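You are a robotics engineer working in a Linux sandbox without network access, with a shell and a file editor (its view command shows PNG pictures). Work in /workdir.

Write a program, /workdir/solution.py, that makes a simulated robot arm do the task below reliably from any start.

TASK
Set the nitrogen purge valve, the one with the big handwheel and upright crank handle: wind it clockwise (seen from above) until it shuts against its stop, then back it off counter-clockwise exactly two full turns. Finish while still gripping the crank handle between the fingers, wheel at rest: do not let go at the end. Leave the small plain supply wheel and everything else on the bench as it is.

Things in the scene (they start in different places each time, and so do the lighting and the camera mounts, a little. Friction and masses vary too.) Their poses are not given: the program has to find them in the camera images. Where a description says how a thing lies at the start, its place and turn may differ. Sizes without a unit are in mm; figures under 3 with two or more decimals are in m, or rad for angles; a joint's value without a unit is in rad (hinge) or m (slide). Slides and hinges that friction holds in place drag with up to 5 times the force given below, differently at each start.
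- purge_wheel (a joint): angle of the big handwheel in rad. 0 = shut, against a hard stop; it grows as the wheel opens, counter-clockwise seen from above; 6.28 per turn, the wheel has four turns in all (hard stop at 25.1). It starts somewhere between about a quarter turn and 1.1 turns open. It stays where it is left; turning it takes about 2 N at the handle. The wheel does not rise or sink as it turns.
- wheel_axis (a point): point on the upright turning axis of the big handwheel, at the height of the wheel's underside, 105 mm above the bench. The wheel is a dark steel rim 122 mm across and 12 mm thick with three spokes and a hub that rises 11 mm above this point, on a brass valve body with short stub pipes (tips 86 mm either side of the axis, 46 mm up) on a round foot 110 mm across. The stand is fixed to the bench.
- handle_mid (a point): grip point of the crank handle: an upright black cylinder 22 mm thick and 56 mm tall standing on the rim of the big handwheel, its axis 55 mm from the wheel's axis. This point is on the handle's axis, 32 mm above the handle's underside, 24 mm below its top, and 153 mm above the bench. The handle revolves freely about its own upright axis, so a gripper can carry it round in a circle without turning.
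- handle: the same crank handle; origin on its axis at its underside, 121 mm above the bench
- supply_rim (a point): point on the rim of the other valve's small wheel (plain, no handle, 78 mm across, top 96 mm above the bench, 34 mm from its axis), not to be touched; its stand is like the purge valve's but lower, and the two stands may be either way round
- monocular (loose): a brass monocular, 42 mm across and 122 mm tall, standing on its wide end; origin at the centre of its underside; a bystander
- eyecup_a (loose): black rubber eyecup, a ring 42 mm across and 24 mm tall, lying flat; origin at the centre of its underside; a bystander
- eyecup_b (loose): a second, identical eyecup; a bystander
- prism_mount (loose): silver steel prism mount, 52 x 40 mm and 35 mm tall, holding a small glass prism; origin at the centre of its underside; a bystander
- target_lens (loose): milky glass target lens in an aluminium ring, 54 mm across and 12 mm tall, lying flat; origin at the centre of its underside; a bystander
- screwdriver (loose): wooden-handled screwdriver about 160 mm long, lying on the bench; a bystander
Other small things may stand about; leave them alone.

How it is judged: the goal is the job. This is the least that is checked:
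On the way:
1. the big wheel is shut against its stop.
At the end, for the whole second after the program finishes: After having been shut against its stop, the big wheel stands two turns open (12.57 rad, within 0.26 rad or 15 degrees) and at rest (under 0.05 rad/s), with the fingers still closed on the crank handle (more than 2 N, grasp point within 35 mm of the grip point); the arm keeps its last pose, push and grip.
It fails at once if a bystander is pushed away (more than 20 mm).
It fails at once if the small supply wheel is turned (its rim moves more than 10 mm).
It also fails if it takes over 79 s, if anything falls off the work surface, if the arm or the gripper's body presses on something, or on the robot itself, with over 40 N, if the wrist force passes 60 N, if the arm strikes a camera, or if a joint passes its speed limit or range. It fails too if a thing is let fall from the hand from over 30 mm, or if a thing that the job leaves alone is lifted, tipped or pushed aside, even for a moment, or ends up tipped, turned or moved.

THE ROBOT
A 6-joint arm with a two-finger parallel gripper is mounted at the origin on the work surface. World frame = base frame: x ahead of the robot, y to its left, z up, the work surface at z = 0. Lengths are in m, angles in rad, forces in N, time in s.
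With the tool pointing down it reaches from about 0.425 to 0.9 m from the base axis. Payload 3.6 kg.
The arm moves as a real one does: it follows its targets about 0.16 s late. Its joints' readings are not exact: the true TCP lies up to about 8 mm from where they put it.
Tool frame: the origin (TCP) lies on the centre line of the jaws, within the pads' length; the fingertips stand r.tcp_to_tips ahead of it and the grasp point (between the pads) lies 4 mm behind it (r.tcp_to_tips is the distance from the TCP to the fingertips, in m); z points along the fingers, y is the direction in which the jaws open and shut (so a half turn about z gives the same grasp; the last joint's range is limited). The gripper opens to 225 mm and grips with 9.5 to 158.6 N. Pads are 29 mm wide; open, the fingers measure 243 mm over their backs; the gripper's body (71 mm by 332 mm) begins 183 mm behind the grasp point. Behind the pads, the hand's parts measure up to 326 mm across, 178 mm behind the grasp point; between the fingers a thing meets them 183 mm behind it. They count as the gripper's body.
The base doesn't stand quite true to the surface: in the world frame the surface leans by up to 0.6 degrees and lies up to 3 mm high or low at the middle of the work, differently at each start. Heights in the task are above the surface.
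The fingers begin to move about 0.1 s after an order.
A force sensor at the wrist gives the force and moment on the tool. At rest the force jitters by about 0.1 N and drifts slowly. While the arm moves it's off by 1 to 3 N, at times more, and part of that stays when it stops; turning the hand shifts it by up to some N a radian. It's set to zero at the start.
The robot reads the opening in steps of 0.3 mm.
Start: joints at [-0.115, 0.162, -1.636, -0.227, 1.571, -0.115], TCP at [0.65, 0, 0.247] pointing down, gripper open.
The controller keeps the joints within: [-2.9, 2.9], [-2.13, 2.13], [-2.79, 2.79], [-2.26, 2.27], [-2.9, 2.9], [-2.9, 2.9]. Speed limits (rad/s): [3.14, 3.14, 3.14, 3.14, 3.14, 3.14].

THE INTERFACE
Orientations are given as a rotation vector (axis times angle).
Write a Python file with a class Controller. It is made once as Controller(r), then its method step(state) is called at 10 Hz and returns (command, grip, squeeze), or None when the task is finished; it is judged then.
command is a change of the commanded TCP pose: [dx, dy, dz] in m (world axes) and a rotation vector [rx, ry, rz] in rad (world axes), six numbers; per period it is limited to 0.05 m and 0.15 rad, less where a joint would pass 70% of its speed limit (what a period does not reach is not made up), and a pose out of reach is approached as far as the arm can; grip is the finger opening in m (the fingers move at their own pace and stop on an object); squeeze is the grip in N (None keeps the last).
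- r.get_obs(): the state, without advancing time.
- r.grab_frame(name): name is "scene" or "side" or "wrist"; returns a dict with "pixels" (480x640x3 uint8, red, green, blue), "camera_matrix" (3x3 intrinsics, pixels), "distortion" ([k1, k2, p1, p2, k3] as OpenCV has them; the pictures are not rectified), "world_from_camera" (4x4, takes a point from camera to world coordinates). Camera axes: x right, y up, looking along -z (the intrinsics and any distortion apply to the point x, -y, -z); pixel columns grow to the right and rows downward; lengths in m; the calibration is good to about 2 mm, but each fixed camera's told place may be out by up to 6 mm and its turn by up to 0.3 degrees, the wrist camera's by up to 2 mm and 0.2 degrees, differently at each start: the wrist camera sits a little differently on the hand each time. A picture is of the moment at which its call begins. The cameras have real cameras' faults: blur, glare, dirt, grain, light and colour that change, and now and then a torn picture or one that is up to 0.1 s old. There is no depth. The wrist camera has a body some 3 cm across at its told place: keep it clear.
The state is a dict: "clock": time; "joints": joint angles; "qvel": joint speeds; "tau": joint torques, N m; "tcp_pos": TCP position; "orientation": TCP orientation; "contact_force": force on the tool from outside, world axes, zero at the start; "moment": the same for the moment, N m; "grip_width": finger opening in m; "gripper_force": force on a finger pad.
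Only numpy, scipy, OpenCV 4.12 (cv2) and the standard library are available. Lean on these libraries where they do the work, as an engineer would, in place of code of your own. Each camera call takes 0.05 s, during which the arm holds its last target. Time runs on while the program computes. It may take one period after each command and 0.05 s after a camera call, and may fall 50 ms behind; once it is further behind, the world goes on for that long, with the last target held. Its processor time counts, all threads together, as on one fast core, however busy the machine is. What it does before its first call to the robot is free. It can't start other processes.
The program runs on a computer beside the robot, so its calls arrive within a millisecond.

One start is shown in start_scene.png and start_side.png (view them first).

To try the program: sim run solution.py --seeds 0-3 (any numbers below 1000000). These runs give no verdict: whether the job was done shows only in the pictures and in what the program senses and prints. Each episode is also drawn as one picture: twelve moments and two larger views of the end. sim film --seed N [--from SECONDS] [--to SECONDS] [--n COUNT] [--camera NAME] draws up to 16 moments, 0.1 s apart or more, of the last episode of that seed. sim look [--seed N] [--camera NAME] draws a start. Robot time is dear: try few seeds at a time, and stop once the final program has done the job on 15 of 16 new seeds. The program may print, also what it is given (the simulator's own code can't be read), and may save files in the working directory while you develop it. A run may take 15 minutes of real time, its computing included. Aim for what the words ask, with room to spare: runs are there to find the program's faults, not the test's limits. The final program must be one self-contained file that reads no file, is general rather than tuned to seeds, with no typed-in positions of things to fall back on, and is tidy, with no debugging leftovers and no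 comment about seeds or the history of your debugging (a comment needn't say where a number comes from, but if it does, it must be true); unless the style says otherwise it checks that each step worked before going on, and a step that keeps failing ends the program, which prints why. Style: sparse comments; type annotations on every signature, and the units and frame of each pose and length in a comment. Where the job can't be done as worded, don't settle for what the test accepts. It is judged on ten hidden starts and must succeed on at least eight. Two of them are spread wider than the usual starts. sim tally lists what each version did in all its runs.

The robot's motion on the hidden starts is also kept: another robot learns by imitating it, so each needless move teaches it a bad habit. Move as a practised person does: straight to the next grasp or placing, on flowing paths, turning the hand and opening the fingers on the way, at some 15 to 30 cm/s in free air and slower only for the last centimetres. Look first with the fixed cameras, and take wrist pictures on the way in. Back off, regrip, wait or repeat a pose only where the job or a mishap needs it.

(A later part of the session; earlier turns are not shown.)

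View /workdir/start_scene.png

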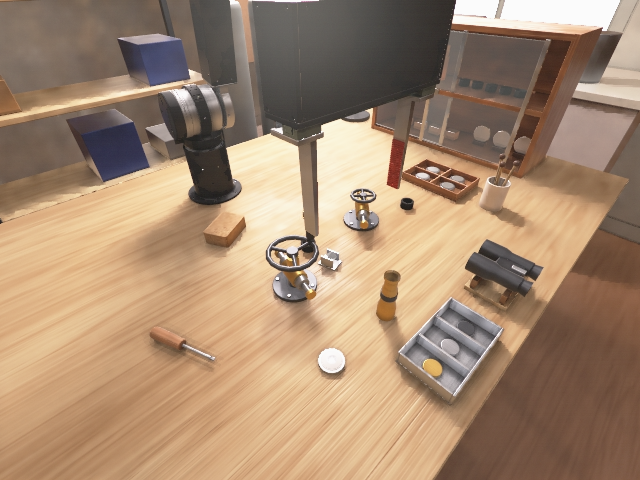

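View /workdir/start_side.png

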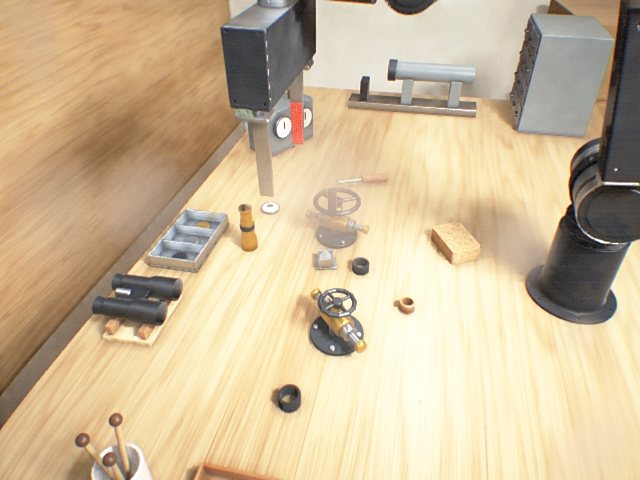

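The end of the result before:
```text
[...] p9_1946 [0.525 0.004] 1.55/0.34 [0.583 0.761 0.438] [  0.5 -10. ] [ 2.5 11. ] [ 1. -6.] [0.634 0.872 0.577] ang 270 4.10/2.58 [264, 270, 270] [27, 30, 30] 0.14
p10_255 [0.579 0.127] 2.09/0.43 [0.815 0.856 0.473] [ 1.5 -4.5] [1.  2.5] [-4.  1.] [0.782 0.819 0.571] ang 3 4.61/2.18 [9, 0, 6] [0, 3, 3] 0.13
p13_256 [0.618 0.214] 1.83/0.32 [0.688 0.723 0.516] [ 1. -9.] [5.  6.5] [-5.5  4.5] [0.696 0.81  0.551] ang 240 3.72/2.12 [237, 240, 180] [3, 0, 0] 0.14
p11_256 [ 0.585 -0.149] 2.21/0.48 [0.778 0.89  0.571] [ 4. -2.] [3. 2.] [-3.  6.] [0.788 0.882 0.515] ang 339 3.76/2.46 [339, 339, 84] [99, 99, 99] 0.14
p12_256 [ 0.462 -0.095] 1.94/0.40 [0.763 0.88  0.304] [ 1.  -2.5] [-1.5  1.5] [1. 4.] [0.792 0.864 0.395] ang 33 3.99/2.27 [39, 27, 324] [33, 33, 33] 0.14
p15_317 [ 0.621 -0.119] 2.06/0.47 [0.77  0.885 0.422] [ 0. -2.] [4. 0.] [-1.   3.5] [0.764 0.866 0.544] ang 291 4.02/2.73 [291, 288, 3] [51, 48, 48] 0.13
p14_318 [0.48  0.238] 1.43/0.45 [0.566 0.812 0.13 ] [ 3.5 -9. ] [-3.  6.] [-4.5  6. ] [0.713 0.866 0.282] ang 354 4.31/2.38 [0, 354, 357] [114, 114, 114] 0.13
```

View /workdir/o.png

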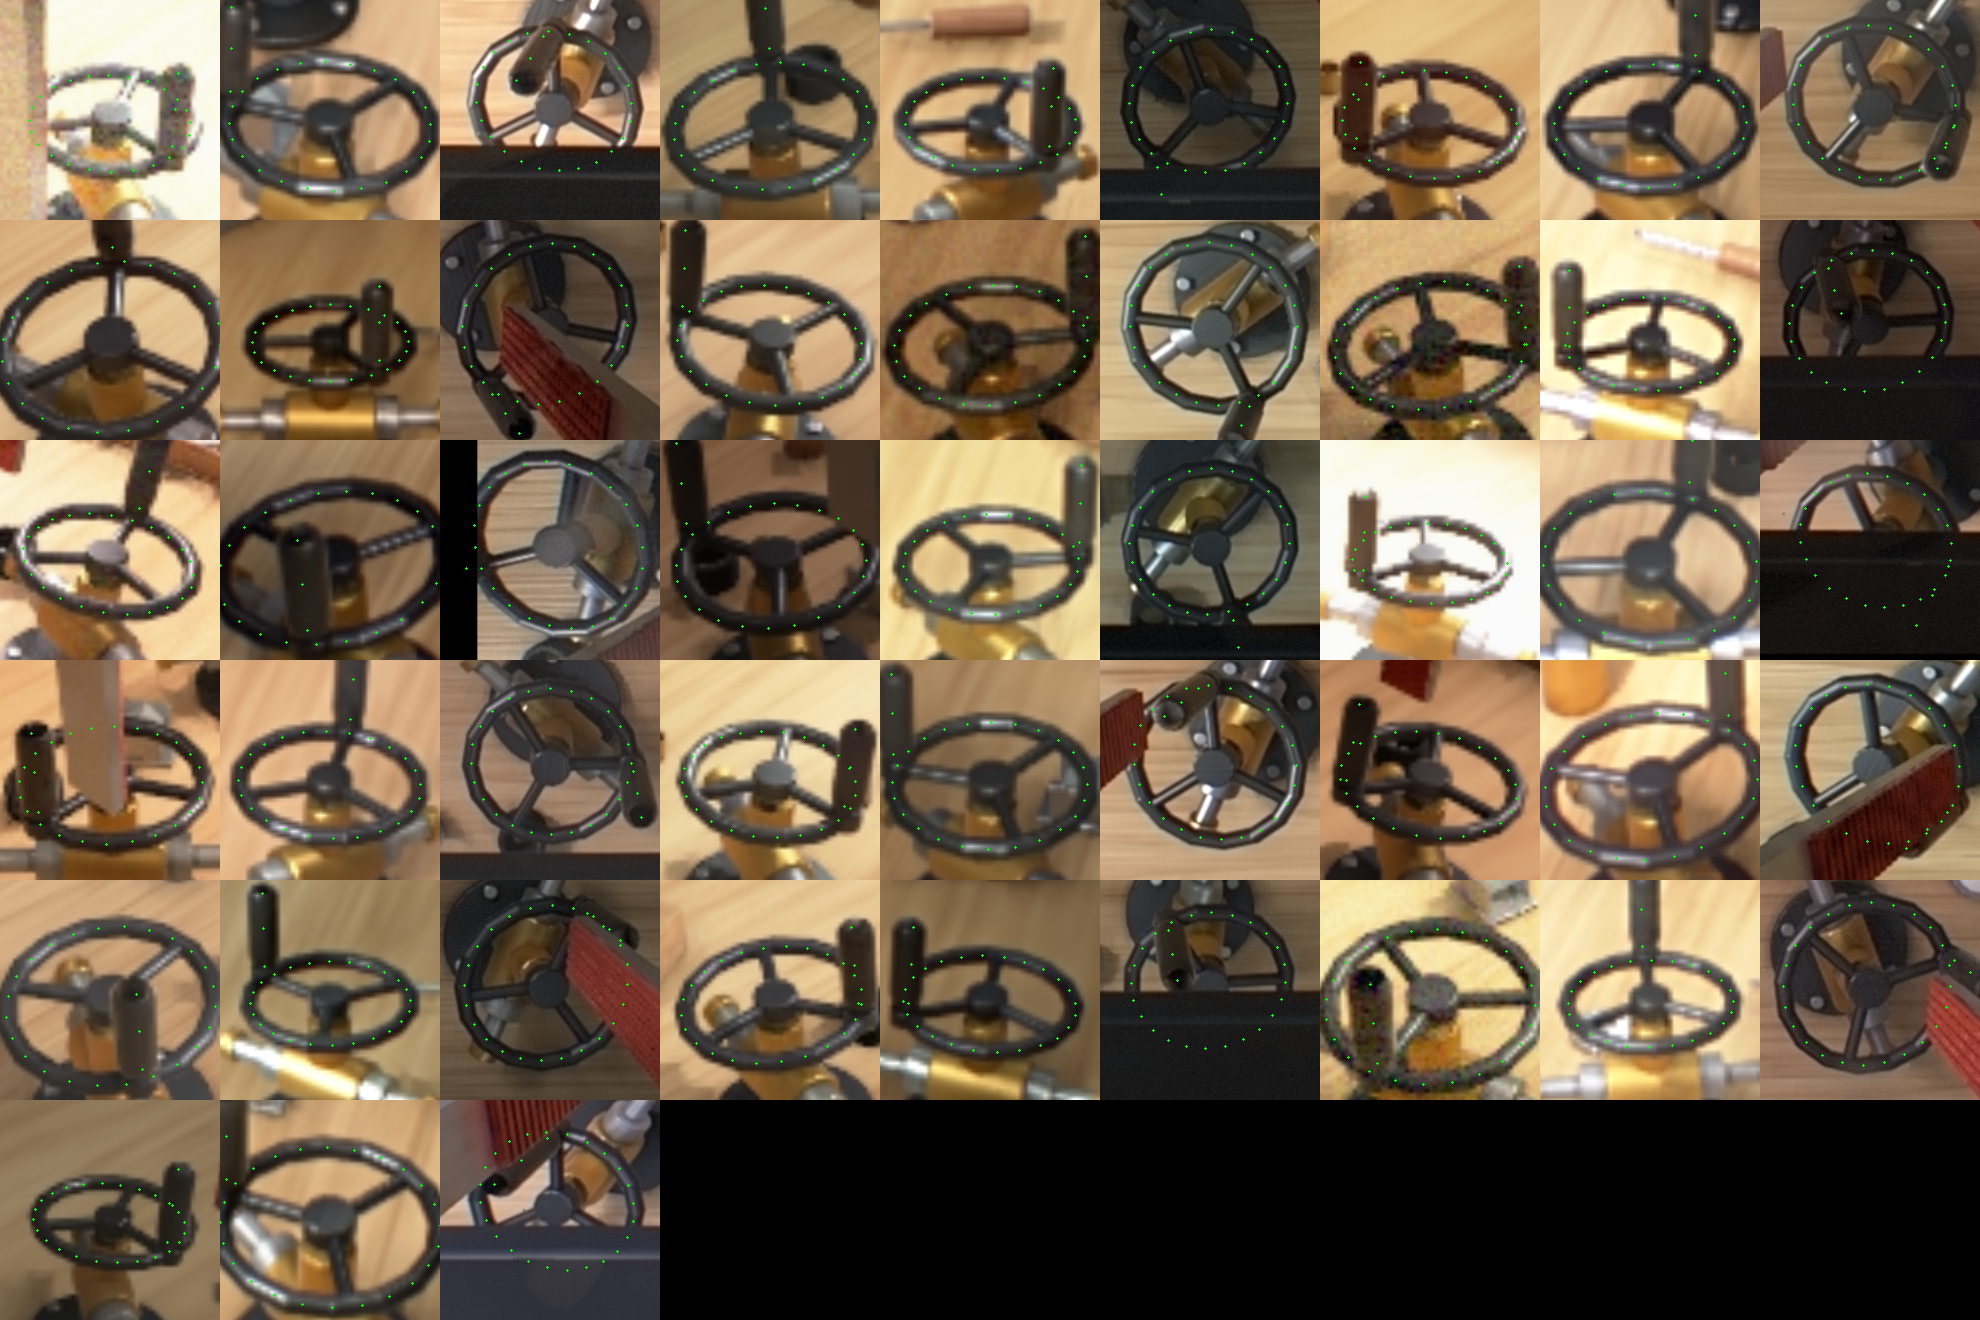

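```bash
cd /workdir; cat vis.py > exp.py; cat >> exp.py <<'E'

import pickle,os
np.set_printoptions(precision=4,suppress=True,linewidth=200)
class Controller:
    def __init__(self,r):
        self.r=r; self.g=self.run(); self.log=[]; self.grip=0.08; self.fr=[]; self.tag=''
    def step(self,s):
        self.s=s
        try: p=next(self.g)
        except StopIteration:
            os.makedirs('e',exist_ok=True); pickle.dump((self.log,self.fr),open('e/%d.pkl'%os.getpid(),'wb')); print(os.getpid()); return None
        self.log.append((self.tag,s,p.copy()))
        d=p-self.cmd; self.cmd=p.copy()
        return np.r_[d,0,0,0],self.grip,40
    def go(self,p,T):
        a=self.cmd.copy(); n=int(T*10)
        for i in range(1,n+1):
            u=i/n; yield a+(p-a)*u*u*(3-2*u)
    def hold(self,n):
        for i in range(n): yield self.cmd
    def snap(self):
        self.fr.append((self.tag,{n:self.r.grab_frame(n) for n in ('scene','side','wrist')}))
    def run(self):
        self.cmd=self.s['tcp_pos'].copy()
        vs=[View(self.r.grab_frame(n)) for n in ('scene','side','wrist')]
        m=cv2.GaussianBlur(sum(np.maximum(cv2.dilate(v.rim_map(),np.ones((5,5))),0) for v in vs),(0,0),1)
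        c=np.append(SEARCH_LOW+SEARCH_STEP*np.array(np.unravel_index(m.argmax(),m.shape)),0)
        fits=[v.fit_rim(c,0.014) for v in vs]
        A=np.radians(np.arange(0,360,2.))
        a=A[sum(v.handle_score(cc,A)+v.spoke_score(cc,A) for v,(cc,_) in zip(vs,fits)).argmax()]
        print(c,a)
        self.tag='go'
        yield from self.go(c+0.055*radial(a)+0.215*UP,1.5); yield from self.hold(4)
        self.snap(); v=View(self.fr[-1][1]['wrist']); c,sc=v.fit_rim(c,0.014)
        A=a+np.radians(np.arange(-12,12,.5)); a=A[v.spoke_score(c,A).argmax()]; print(c,a,sc)
        yield from self.go(c+0.055*radial(a)+0.152*UP,0.8); yield from self.hold(3)
        self.tag='close'; self.grip=0.0
        yield from self.hold(15); self.snap()
        self.tag='stiff'; p0=self.cmd.copy()
        for d in (0.0015,-0.0015,0):
            yield from self.go(p0+d*radial(a),0.1); yield from self.hold(6)
        self.tag='cw'; f0=self.log[20][1]['contact_force']
        for i in range(200):
            F=self.s['contact_force']; p=self.s['tcp_pos']-c; am=np.arctan2(p[1],p[0])
            fr=F@radial(am); ft=F@radial(am+np.pi/2)
            if ft>22 or np.linalg.norm(F)>35: break
            c=c+radial(am)*fr*0.00003
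            a-=0.05; yield c+0.055*radial(a)+0.152*UP
        self.tag='stop'; yield from self.hold(5); self.snap()
        self.tag='ccw'
        for i in range(45):
            F=self.s['contact_force']; p=self.s['tcp_pos']-c; am=np.arctan2(p[1],p[0])
            fr=F@radial(am)
            if i>8 and np.linalg.norm(F)>35: break
            c=c+radial(am)*fr*0.00003
            a+=min(0.2,0.03*(i+1),0.03*(45-i)); yield c+0.055*radial(a)+0.152*UP
        self.tag='end'; yield from self.hold(8); self.snap(); self.fr.append(('c',c)); print(c)
E
sim run exp.py --seeds 0-1
cat > pl.py <<'E'
import pickle,sys,numpy as np
np.set_printoptions(precision=1,suppress=True,linewidth=200)
log,fr=pickle.load(open(sys.argv[1],'rb')); c=fr[-1][1]
for tag,s,p in log:
    q=s['tcp_pos']-c; a=np.arctan2(q[1],q[0]); er=np.array([np.cos(a),np.sin(a),0]); et=np.array([-er[1],er[0],0]); R=np.array([er,et,[0,0,1]])
    print(tag,'%.2f'%s['clock'],'a %.3f r %.1f z %.1f'%(a,1e3*q@er,1e3*q[2]),'cmd-p',1e3*R@(p-s['tcp_pos']),'F',R@s['contact_force'],'w %.1f g %.1f'%(1e3*s['grip_width'],s['gripper_force']))
E
python3 pl.py $(ls e/*.pkl|head -1)
```

```text
seed 0: ran (12.25 s, 0.1 s of it while the program computed)
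  peaks (forces smoothed over 0.04 s; joint_speed as a share of its limit): {'wrist_N': 55.76, 'joint_speed': 0.12}
  printed:
    [0.486 0.115 0.   ] 6.2482787221397
    [0.486 0.112 0.   ] 6.222098783359785 0.5165989995002747
    [0.4843 0.1147 0.    ]
    3549
seed 1: ran (13.74 s, 0.09 s of it while the program computed)
  peaks (forces smoothed over 0.04 s; joint_speed as a share of its limit): {'wrist_N': 58.28, 'joint_speed': 0.15}
  printed:
    [ 0.507 -0.095  0.   ] 2.478367537831948
    [ 0.506  -0.0895  0.    ] 2.4609142453120048 0.8007455468177795
    [ 0.5054 -0.0915  0.    ]
    3551
seed 0 drawn, picture: /workdir/pics/film_18_0.png
seed 1 drawn, picture: /workdir/pics/film_18_1.png
2 run
go 0.00 a -0.606 r 201.3 z 246.0 cmd-p [-2.   0.4 -0.4] F [0. 0. 0.] w 224.8 g 0.0
go 0.35 a -0.606 r 201.2 z 246.0 cmd-p [-7.5  1.5 -1.5] F [0.  0.2 0.3] w 224.8 g 0.0
go 0.45 a -0.607 r 201.0 z 246.1 cmd-p [-15.7   3.3  -3.3] F [ 2.3 -0.8  1.4] w 216.5 g 0.0
go 0.55 a -0.605 r 196.6 z 245.0 cmd-p [-22.3   5.3  -4.4] F [ 0.8 -0.3 -0.3] w 203.6 g 0.0
go 0.65 a -0.596 r 189.4 z 243.8 cmd-p [-27.9   6.4  -5.8] F [0.4 0.3 0.6] w 190.2 g 0.0
go 0.75 a -0.583 r 179.3 z 241.9 cmd-p [-32.    7.4  -6.8] F [ 0.2 -0.6  0.9] w 176.7 g 0.0
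go 0.85 a -0.565 r 167.3 z 239.6 cmd-p [-34.8   8.4  -7.5] F [ 0.8 -0.3  0.5] w 163.3 g 0.0
go 0.95 a -0.542 r 153.7 z 236.9 cmd-p [-36.2   9.5  -8. ] F [ 0.2 -0.5  0.1] w 149.9 g 0.0
go 1.05 a -0.514 r 139.3 z 234.0 cmd-p [-36.3  10.6  -8.1] F [-0.1  0.2  0.4] w 136.1 g 0.0
go 1.15 a -0.478 r 124.6 z 231.0 cmd-p [-35.1  11.5  -8. ] F [0.1 0.4 0.2] w 122.7 g 0.0
go 1.25 a -0.433 r 110.2 z 228.0 cmd-p [-32.5  12.3  -7.6] F [-0.6  0.2  0.3] w 109.3 g 0.0
go 1.35 a -0.377 r 96.5 z 225.0 cmd-p [-28.5  12.6  -6.8] F [-0.7  0.6 -0.4] w 95.8 g 0.0
go 1.45 a -0.311 r 84.3 z 222.3 cmd-p [-23.2  12.1  -5.8] F [-0.4 -0.2  0.1] w 83.2 g 0.0
go 1.55 a -0.234 r 74.0 z 219.9 cmd-p [-16.8  10.5  -4.5] F [-0.7  0.7  0.1] w 80.4 g 0.0
go 1.65 a -0.156 r 66.0 z 217.9 cmd-p [-9.8  7.2 -2.9] F [-0.6  1.1  0.4] w 80.1 g 0.0
go 1.75 a -0.088 r 60.7 z 216.5 cmd-p [-4.2  3.3 -1.5] F [-0.6  1.1 -0.3] w 80.1 g 0.0
go 1.85 a -0.047 r 58.0 z 215.8 cmd-p [-1.4  1.1 -0.8] F [-0.3  0.8 -0.1] w 80.1 g 0.0
go 1.95 a -0.034 r 57.2 z 215.6 cmd-p [-0.5  0.3 -0.6] F [0.2 0.3 0.1] w 80.1 g 0.0
go 2.05 a -0.031 r 57.0 z 215.5 cmd-p [-0.4  0.1 -0.5] F [ 0.1 -0.  -0. ] w 80.1 g 0.0
go 2.15 a -0.031 r 57.0 z 215.5 cmd-p [-0.3 -0.1 -3.2] F [ 0.1  0.2 -0.1] w 80.1 g 0.0
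go 2.40 a -0.030 r 56.9 z 215.3 cmd-p [ -0.3  -0.6 -10.2] F [0.1 0.3 0.1] w 80.1 g 0.0
go 2.50 a -0.030 r 57.2 z 214.4 cmd-p [ -0.5  -1.4 -19.3] F [0.1 0.  0.9] w 80.1 g 0.0
go 2.60 a -0.029 r 57.5 z 211.2 cmd-p [ -0.9  -2.2 -27.7] F [-0.5 -0.3  2.6] w 80.1 g 0.0
go 2.70 a -0.029 r 57.5 z 202.7 cmd-p [ -0.8  -3.  -30.8] F [-0.   0.5  0.8] w 80.1 g 0.0
go 2.80 a -0.030 r 57.0 z 191.4 cmd-p [ -0.3  -3.7 -29.5] F [ 0.4  0.  -0.2] w 80.1 g 0.0
go 2.90 a -0.032 r 56.8 z 180.0 cmd-p [ -0.1  -4.1 -25.3] F [0.3 0.  0.1] w 80.1 g 0.0
go 3.00 a -0.042 r 56.7 z 169.5 cmd-p [  0.1  -3.7 -17.5] F [-0.3 -0.8 -0.4] w 80.1 g 0.0
go 3.10 a -0.057 r 56.6 z 161.0 cmd-p [ 0.2 -2.9 -9. ] F [ 0.3  0.6 -0.7] w 80.1 g 0.0
go 3.20 a -0.076 r 56.7 z 155.6 cmd-p [ 0.2 -1.8 -3.6] F [-0.2 -0.3 -0.9] w 80.1 g 0.0
go 3.30 a -0.089 r 56.9 z 153.7 cmd-p [-0.1 -1.  -1.7] F [ 0.1 -0.  -0.2] w 80.1 g 0.0
close 3.40 a -0.098 r 57.2 z 153.1 cmd-p [-0.3 -0.5 -1.1] F [-0.1 -0.   0.3] w 80.1 g 0.0
close 3.50 a -0.103 r 57.2 z 152.9 cmd-p [-0.4 -0.2 -0.9] F [-0.   0.2  0.2] w 80.1 g 0.0
close 3.60 a -0.105 r 57.3 z 152.7 cmd-p [-0.4 -0.1 -0.7] F [-0.4  0.4  0.3] w 71.8 g 0.0
close 3.70 a -0.106 r 57.2 z 152.6 cmd-p [-0.4 -0.  -0.6] F [-0.3  0.5  0.3] w 58.9 g 0.0
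close 3.80 a -0.107 r 57.2 z 152.6 cmd-p [-0.4 -0.  -0.6] F [-0.2  0.4  0.2] w 45.5 g 0.0
close 3.90 a -0.107 r 57.2 z 152.6 cmd-p [-0.4  0.  -0.6] F [-0.2  0.2  0.2] w 31.7 g 0.0
close 4.00 a -0.107 r 57.2 z 152.5 cmd-p [-0.4  0.  -0.5] F [0.2 1.7 0.7] w 21.4 g 40.0
close 4.10 a -0.108 r 57.2 z 152.5 cmd-p [-0.3  0.  -0.5] F [-0.9  0.7  0.8] w 21.4 g 39.9
close 4.20 a -0.107 r 57.2 z 152.6 cmd-p [-0.4  0.  -0.6] F [-0.8  0.8  0.9] w 21.4 g 39.9
close 4.30 a -0.107 r 57.2 z 152.5 cmd-p [-0.3  0.  -0.5] F [-0.8  0.8  0.9] w 21.4 g 39.9
close 4.40 a -0.107 r 57.2 z 152.5 cmd-p [-0.3  0.  -0.5] F [-0.9  0.8  1. ] w 21.4 g 39.9
close 4.50 a -0.108 r 57.2 z 152.5 cmd-p [-0.4  0.  -0.5] F [-0.7  0.8  0.9] w 21.4 g 39.9
close 4.60 a -0.107 r 57.2 z 152.5 cmd-p [-0.3  0.  -0.5] F [-0.7  0.9  0.8] w 21.4 g 39.9
close 4.70 a -0.107 r 57.2 z 152.5 cmd-p [-0.3  0.  -0.5] F [-0.9  0.9  0.9] w 21.4 g 39.9
close 4.80 a -0.107 r 57.2 z 152.5 cmd-p [-0.3  0.  -0.5] F [-0.7  0.9  0.8] w 21.4 g 39.9
stiff 4.90 a -0.107 r 57.2 z 152.5 cmd-p [ 1.2  0.1 -0.5] F [-0.7  0.9  0.7] w 21.4 g 39.9
stiff 5.15 a -0.107 r 57.2 z 152.5 cmd-p [ 1.1  0.1 -0.5] F [-2.   0.5  2.6] w 21.4 g 39.9
stiff 5.25 a -0.107 r 57.5 z 152.2 cmd-p [ 0.9  0.  -0.2] F [-8.9 -1.4 23.6] w 21.4 g 39.9
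stiff 5.35 a -0.107 r 57.6 z 152.2 cmd-p [ 0.8  0.  -0.2] F [-11.2  -1.2  28.3] w 21.4 g 39.9
stiff 5.45 a -0.106 r 57.5 z 152.2 cmd-p [ 0.8  0.  -0.2] F [-11.5  -1.4  28.4] w 21.4 g 39.9
stiff 5.55 a -0.106 r 57.6 z 152.2 cmd-p [ 0.8  0.  -0.2] F [-11.4  -1.6  28.5] w 21.4 g 39.9
stiff 5.65 a -0.106 r 57.6 z 152.2 cmd-p [ 0.8  0.  -0.2] F [-11.6  -1.4  28.5] w 21.4 g 39.9
stiff 5.75 a -0.106 r 57.6 z 152.2 cmd-p [-2.2 -0.1 -0.2] F [-11.4  -1.5  28.2] w 21.4 g 39.9
stiff 5.85 a -0.106 r 57.6 z 152.2 cmd-p [-2.2 -0.1 -0.2] F [-11.4  -1.5  28.3] w 21.4 g 39.9
stiff 5.95 a -0.106 r 57.6 z 152.2 cmd-p [-2.2 -0.1 -0.2] F [-11.4  -1.5  28.3] w 21.4 g 39.9
stiff 6.05 a -0.107 r 57.6 z 152.2 cmd-p [-2.2 -0.1 -0.2] F [-11.5  -1.6  28.4] w 21.4 g 39.9
stiff 6.15 a -0.106 r 57.6 z 152.2 cmd-p [-2.2 -0.1 -0.2] F [-11.3  -1.6  28.2] w 21.4 g 39.9
stiff 6.25 a -0.106 r 57.6 z 152.2 cmd-p [-2.2 -0.1 -0.2] F [-11.5  -1.4  28.4] w 21.4 g 39.9
stiff 6.35 a -0.106 r 57.6 z 152.2 cmd-p [-2.2 -0.1 -0.2] F [-11.4  -1.4  28.5] w 21.4 g 39.9
stiff 6.45 a -0.106 r 57.6 z 152.2 cmd-p [-0.7 -0.  -0.2] F [-11.5  -1.5  28.3] w 21.4 g 39.9
stiff 6.55 a -0.106 r 57.6 z 152.2 cmd-p [-0.7 -0.  -0.2] F [-11.4  -1.5  28.3] w 21.4 g 39.9
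stiff 6.65 a -0.106 r 57.6 z 152.2 cmd-p [-0.7 -0.  -0.2] F [-11.5  -1.5  28.2] w 21.4 g 39.9
stiff 6.75 a -0.106 r 57.6 z 152.2 cmd-p [-0.7 -0.  -0.2] F [-11.3  -1.3  28.6] w 21.4 g 39.9
stiff 6.85 a -0.106 r 57.6 z 152.2 cmd-p [-0.7 -0.  -0.2] F [-11.3  -1.5  28.4] w 21.4 g 39.9
stiff 6.95 a -0.106 r 57.5 z 152.2 cmd-p [-0.7 -0.  -0.2] F [-11.5  -1.4  28.5] w 21.4 g 39.9
stiff 7.05 a -0.106 r 57.6 z 152.2 cmd-p [-0.7 -0.  -0.2] F [-11.4  -1.6  28.4] w 21.4 g 39.9
cw 7.15 a -0.106 r 57.6 z 152.2 cmd-p [-1.  -2.8 -0.2] F [-11.5  -1.5  28.2] w 21.4 g 39.9
cw 7.25 a -0.107 r 57.6 z 152.2 cmd-p [-1.4 -5.5 -0.2] F [-12.2   0.6  28.2] w 21.4 g 40.0
stop 7.35 a -0.128 r 57.9 z 152.1 cmd-p [-1.6 -4.3 -0.1] F [-19.6   2.1  34.1] w 21.4 g 40.0
stop 7.45 a -0.162 r 58.1 z 152.0 cmd-p [-1.7 -2.4  0. ] F [-23.2   0.9  43.7] w 21.4 g 40.0
stop 7.55 a -0.179 r 58.1 z 152.0 cmd-p [-1.7 -1.5  0. ] F [-22.2   1.2  43.4] w 21.4 g 40.0
stop 7.65 a -0.183 r 58.1 z 152.0 cmd-p [-1.7 -1.2  0. ] F [-21.9   1.3  43.2] w 21.4 g 40.0
stop 7.75 a -0.184 r 58.1 z 152.0 cmd-p [-1.7 -1.2  0. ] F [-21.9   1.5  43. ] w 21.4 g 40.0
ccw 7.85 a -0.184 r 58.1 z 152.0 cmd-p [-2.4  0.4  0. ] F [-21.8   1.4  43. ] w 21.4 g 40.0
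ccw 8.10 a -0.184 r 58.1 z 152.0 cmd-p [-3.3  3.7  0. ] F [-21.6   1.8  43.2] w 21.4 g 40.0
ccw 8.20 a -0.184 r 58.1 z 152.0 cmd-p [-4.8  8.6  0. ] F [-21.6   1.5  43. ] w 21.4 g 40.0
ccw 8.30 a -0.168 r 57.9 z 152.0 cmd-p [-6.5 14.1 -0. ] F [-14.9  -3.8  37.6] w 21.4 g 39.9
ccw 8.40 a -0.109 r 57.2 z 152.3 cmd-p [-7.6 18.8 -0.3] F [ 2.4 -3.4 19.5] w 21.4 g 39.9
ccw 8.50 a -0.014 r 56.3 z 152.6 cmd-p [-8.3 23.2 -0.6] F [22.3 -2.3 -2.6] w 21.4 g 39.9
ccw 8.60 a 0.118 r 55.5 z 152.9 cmd-p [-8.6 26.6 -0.9] F [ 34.6  -2.2 -17.3] w 21.4 g 39.9
ccw 8.70 a 0.282 r 55.3 z 152.9 cmd-p [-9.  28.3 -0.9] F [ 24.   -2.2 -12.5] w 21.4 g 40.0
ccw 8.80 a 0.459 r 55.3 z 152.4 cmd-p [-10.3  29.3  -0.4] F [-1.2 -3.5 23.2] w 21.4 g 39.9
ccw 8.90 a 0.641 r 54.7 z 152.4 cmd-p [-10.7  30.2  -0.4] F [-3.4 -3.9 24.7] w 21.4 g 39.9
ccw 9.00 a 0.838 r 53.8 z 152.5 cmd-p [-10.2  30.4  -0.5] F [ 3.8 -3.2 20.5] w 21.4 g 39.9
ccw 9.10 a 1.045 r 52.9 z 152.6 cmd-p [-9.2 30.4 -0.6] F [ 9.5 -2.3 16. ] w 21.4 g 40.0
ccw 9.20 a 1.253 r 52.3 z 152.7 cmd-p [-8.4 30.2 -0.7] F [ 9.5 -2.9 13.5] w 21.4 g 40.0
ccw 9.30 a 1.457 r 51.8 z 152.8 cmd-p [-7.8 30.3 -0.8] F [ 9.9 -2.7  9.5] w 21.4 g 39.9
ccw 9.40 a 1.663 r 51.4 z 152.8 cmd-p [-7.1 30.2 -0.8] F [11.2 -2.4 10.4] w 21.4 g 39.9
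ccw 9.50 a 1.876 r 51.5 z 152.7 cmd-p [-6.9 29.8 -0.7] F [ 0.9 -2.7  9.9] w 21.4 g 39.9
ccw 9.60 a 2.086 r 51.4 z 152.7 cmd-p [-6.7 29.7 -0.7] F [ 0.2 -3.5 10.1] w 21.4 g 39.9
ccw 9.70 a 2.294 r 51.3 z 152.6 cmd-p [-6.2 29.5 -0.6] F [ 9.7 -3.5 13.1] w 21.4 g 39.9
ccw 9.80 a 2.498 r 51.4 z 152.6 cmd-p [-5.7 29.6 -0.6] F [14.6 -3.6 17.6] w 21.4 g 39.9
ccw 9.90 a 2.699 r 51.5 z 152.4 cmd-p [-5.2 29.7 -0.4] F [22.2 -4.  24.3] w 21.4 g 39.9
end 10.00 a 2.903 r 51.6 z 152.3 cmd-p [-0.3 19.7 -0.3] F [32.3 -5.2 35.3] w 21.4 g 39.9
end 10.10 a 3.096 r 51.9 z 152.1 cmd-p [ 2.3  9.5 -0.1] F [36.8 -2.5 43.1] w 21.4 g 39.9
end 10.20 a -3.099 r 52.2 z 152.1 cmd-p [ 2.6  4.6 -0.1] F [33.  -3.3 39.2] w 21.4 g 39.9
end 10.30 a -3.068 r 52.3 z 152.1 cmd-p [ 2.6  2.9 -0.1] F [31.9 -3.5 39.1] w 21.4 g 39.9
end 10.40 a -3.058 r 52.4 z 152.1 cmd-p [ 2.6  2.4 -0.1] F [31.9 -4.  39. ] w 21.4 g 39.9
end 10.50 a -3.057 r 52.4 z 152.1 cmd-p [ 2.6  2.3 -0.1] F [31.7 -4.2 39.1] w 21.4 g 39.9
end 10.60 a -3.056 r 52.4 z 152.1 cmd-p [ 2.6  2.3 -0.1] F [31.6 -4.1 39.3] w 21.4 g 39.9
end 10.70 a -3.056 r 52.4 z 152.1 cmd-p [ 2.6  2.3 -0.1] F [31.7 -4.1 39. ] w 21.4 g 39.9
```

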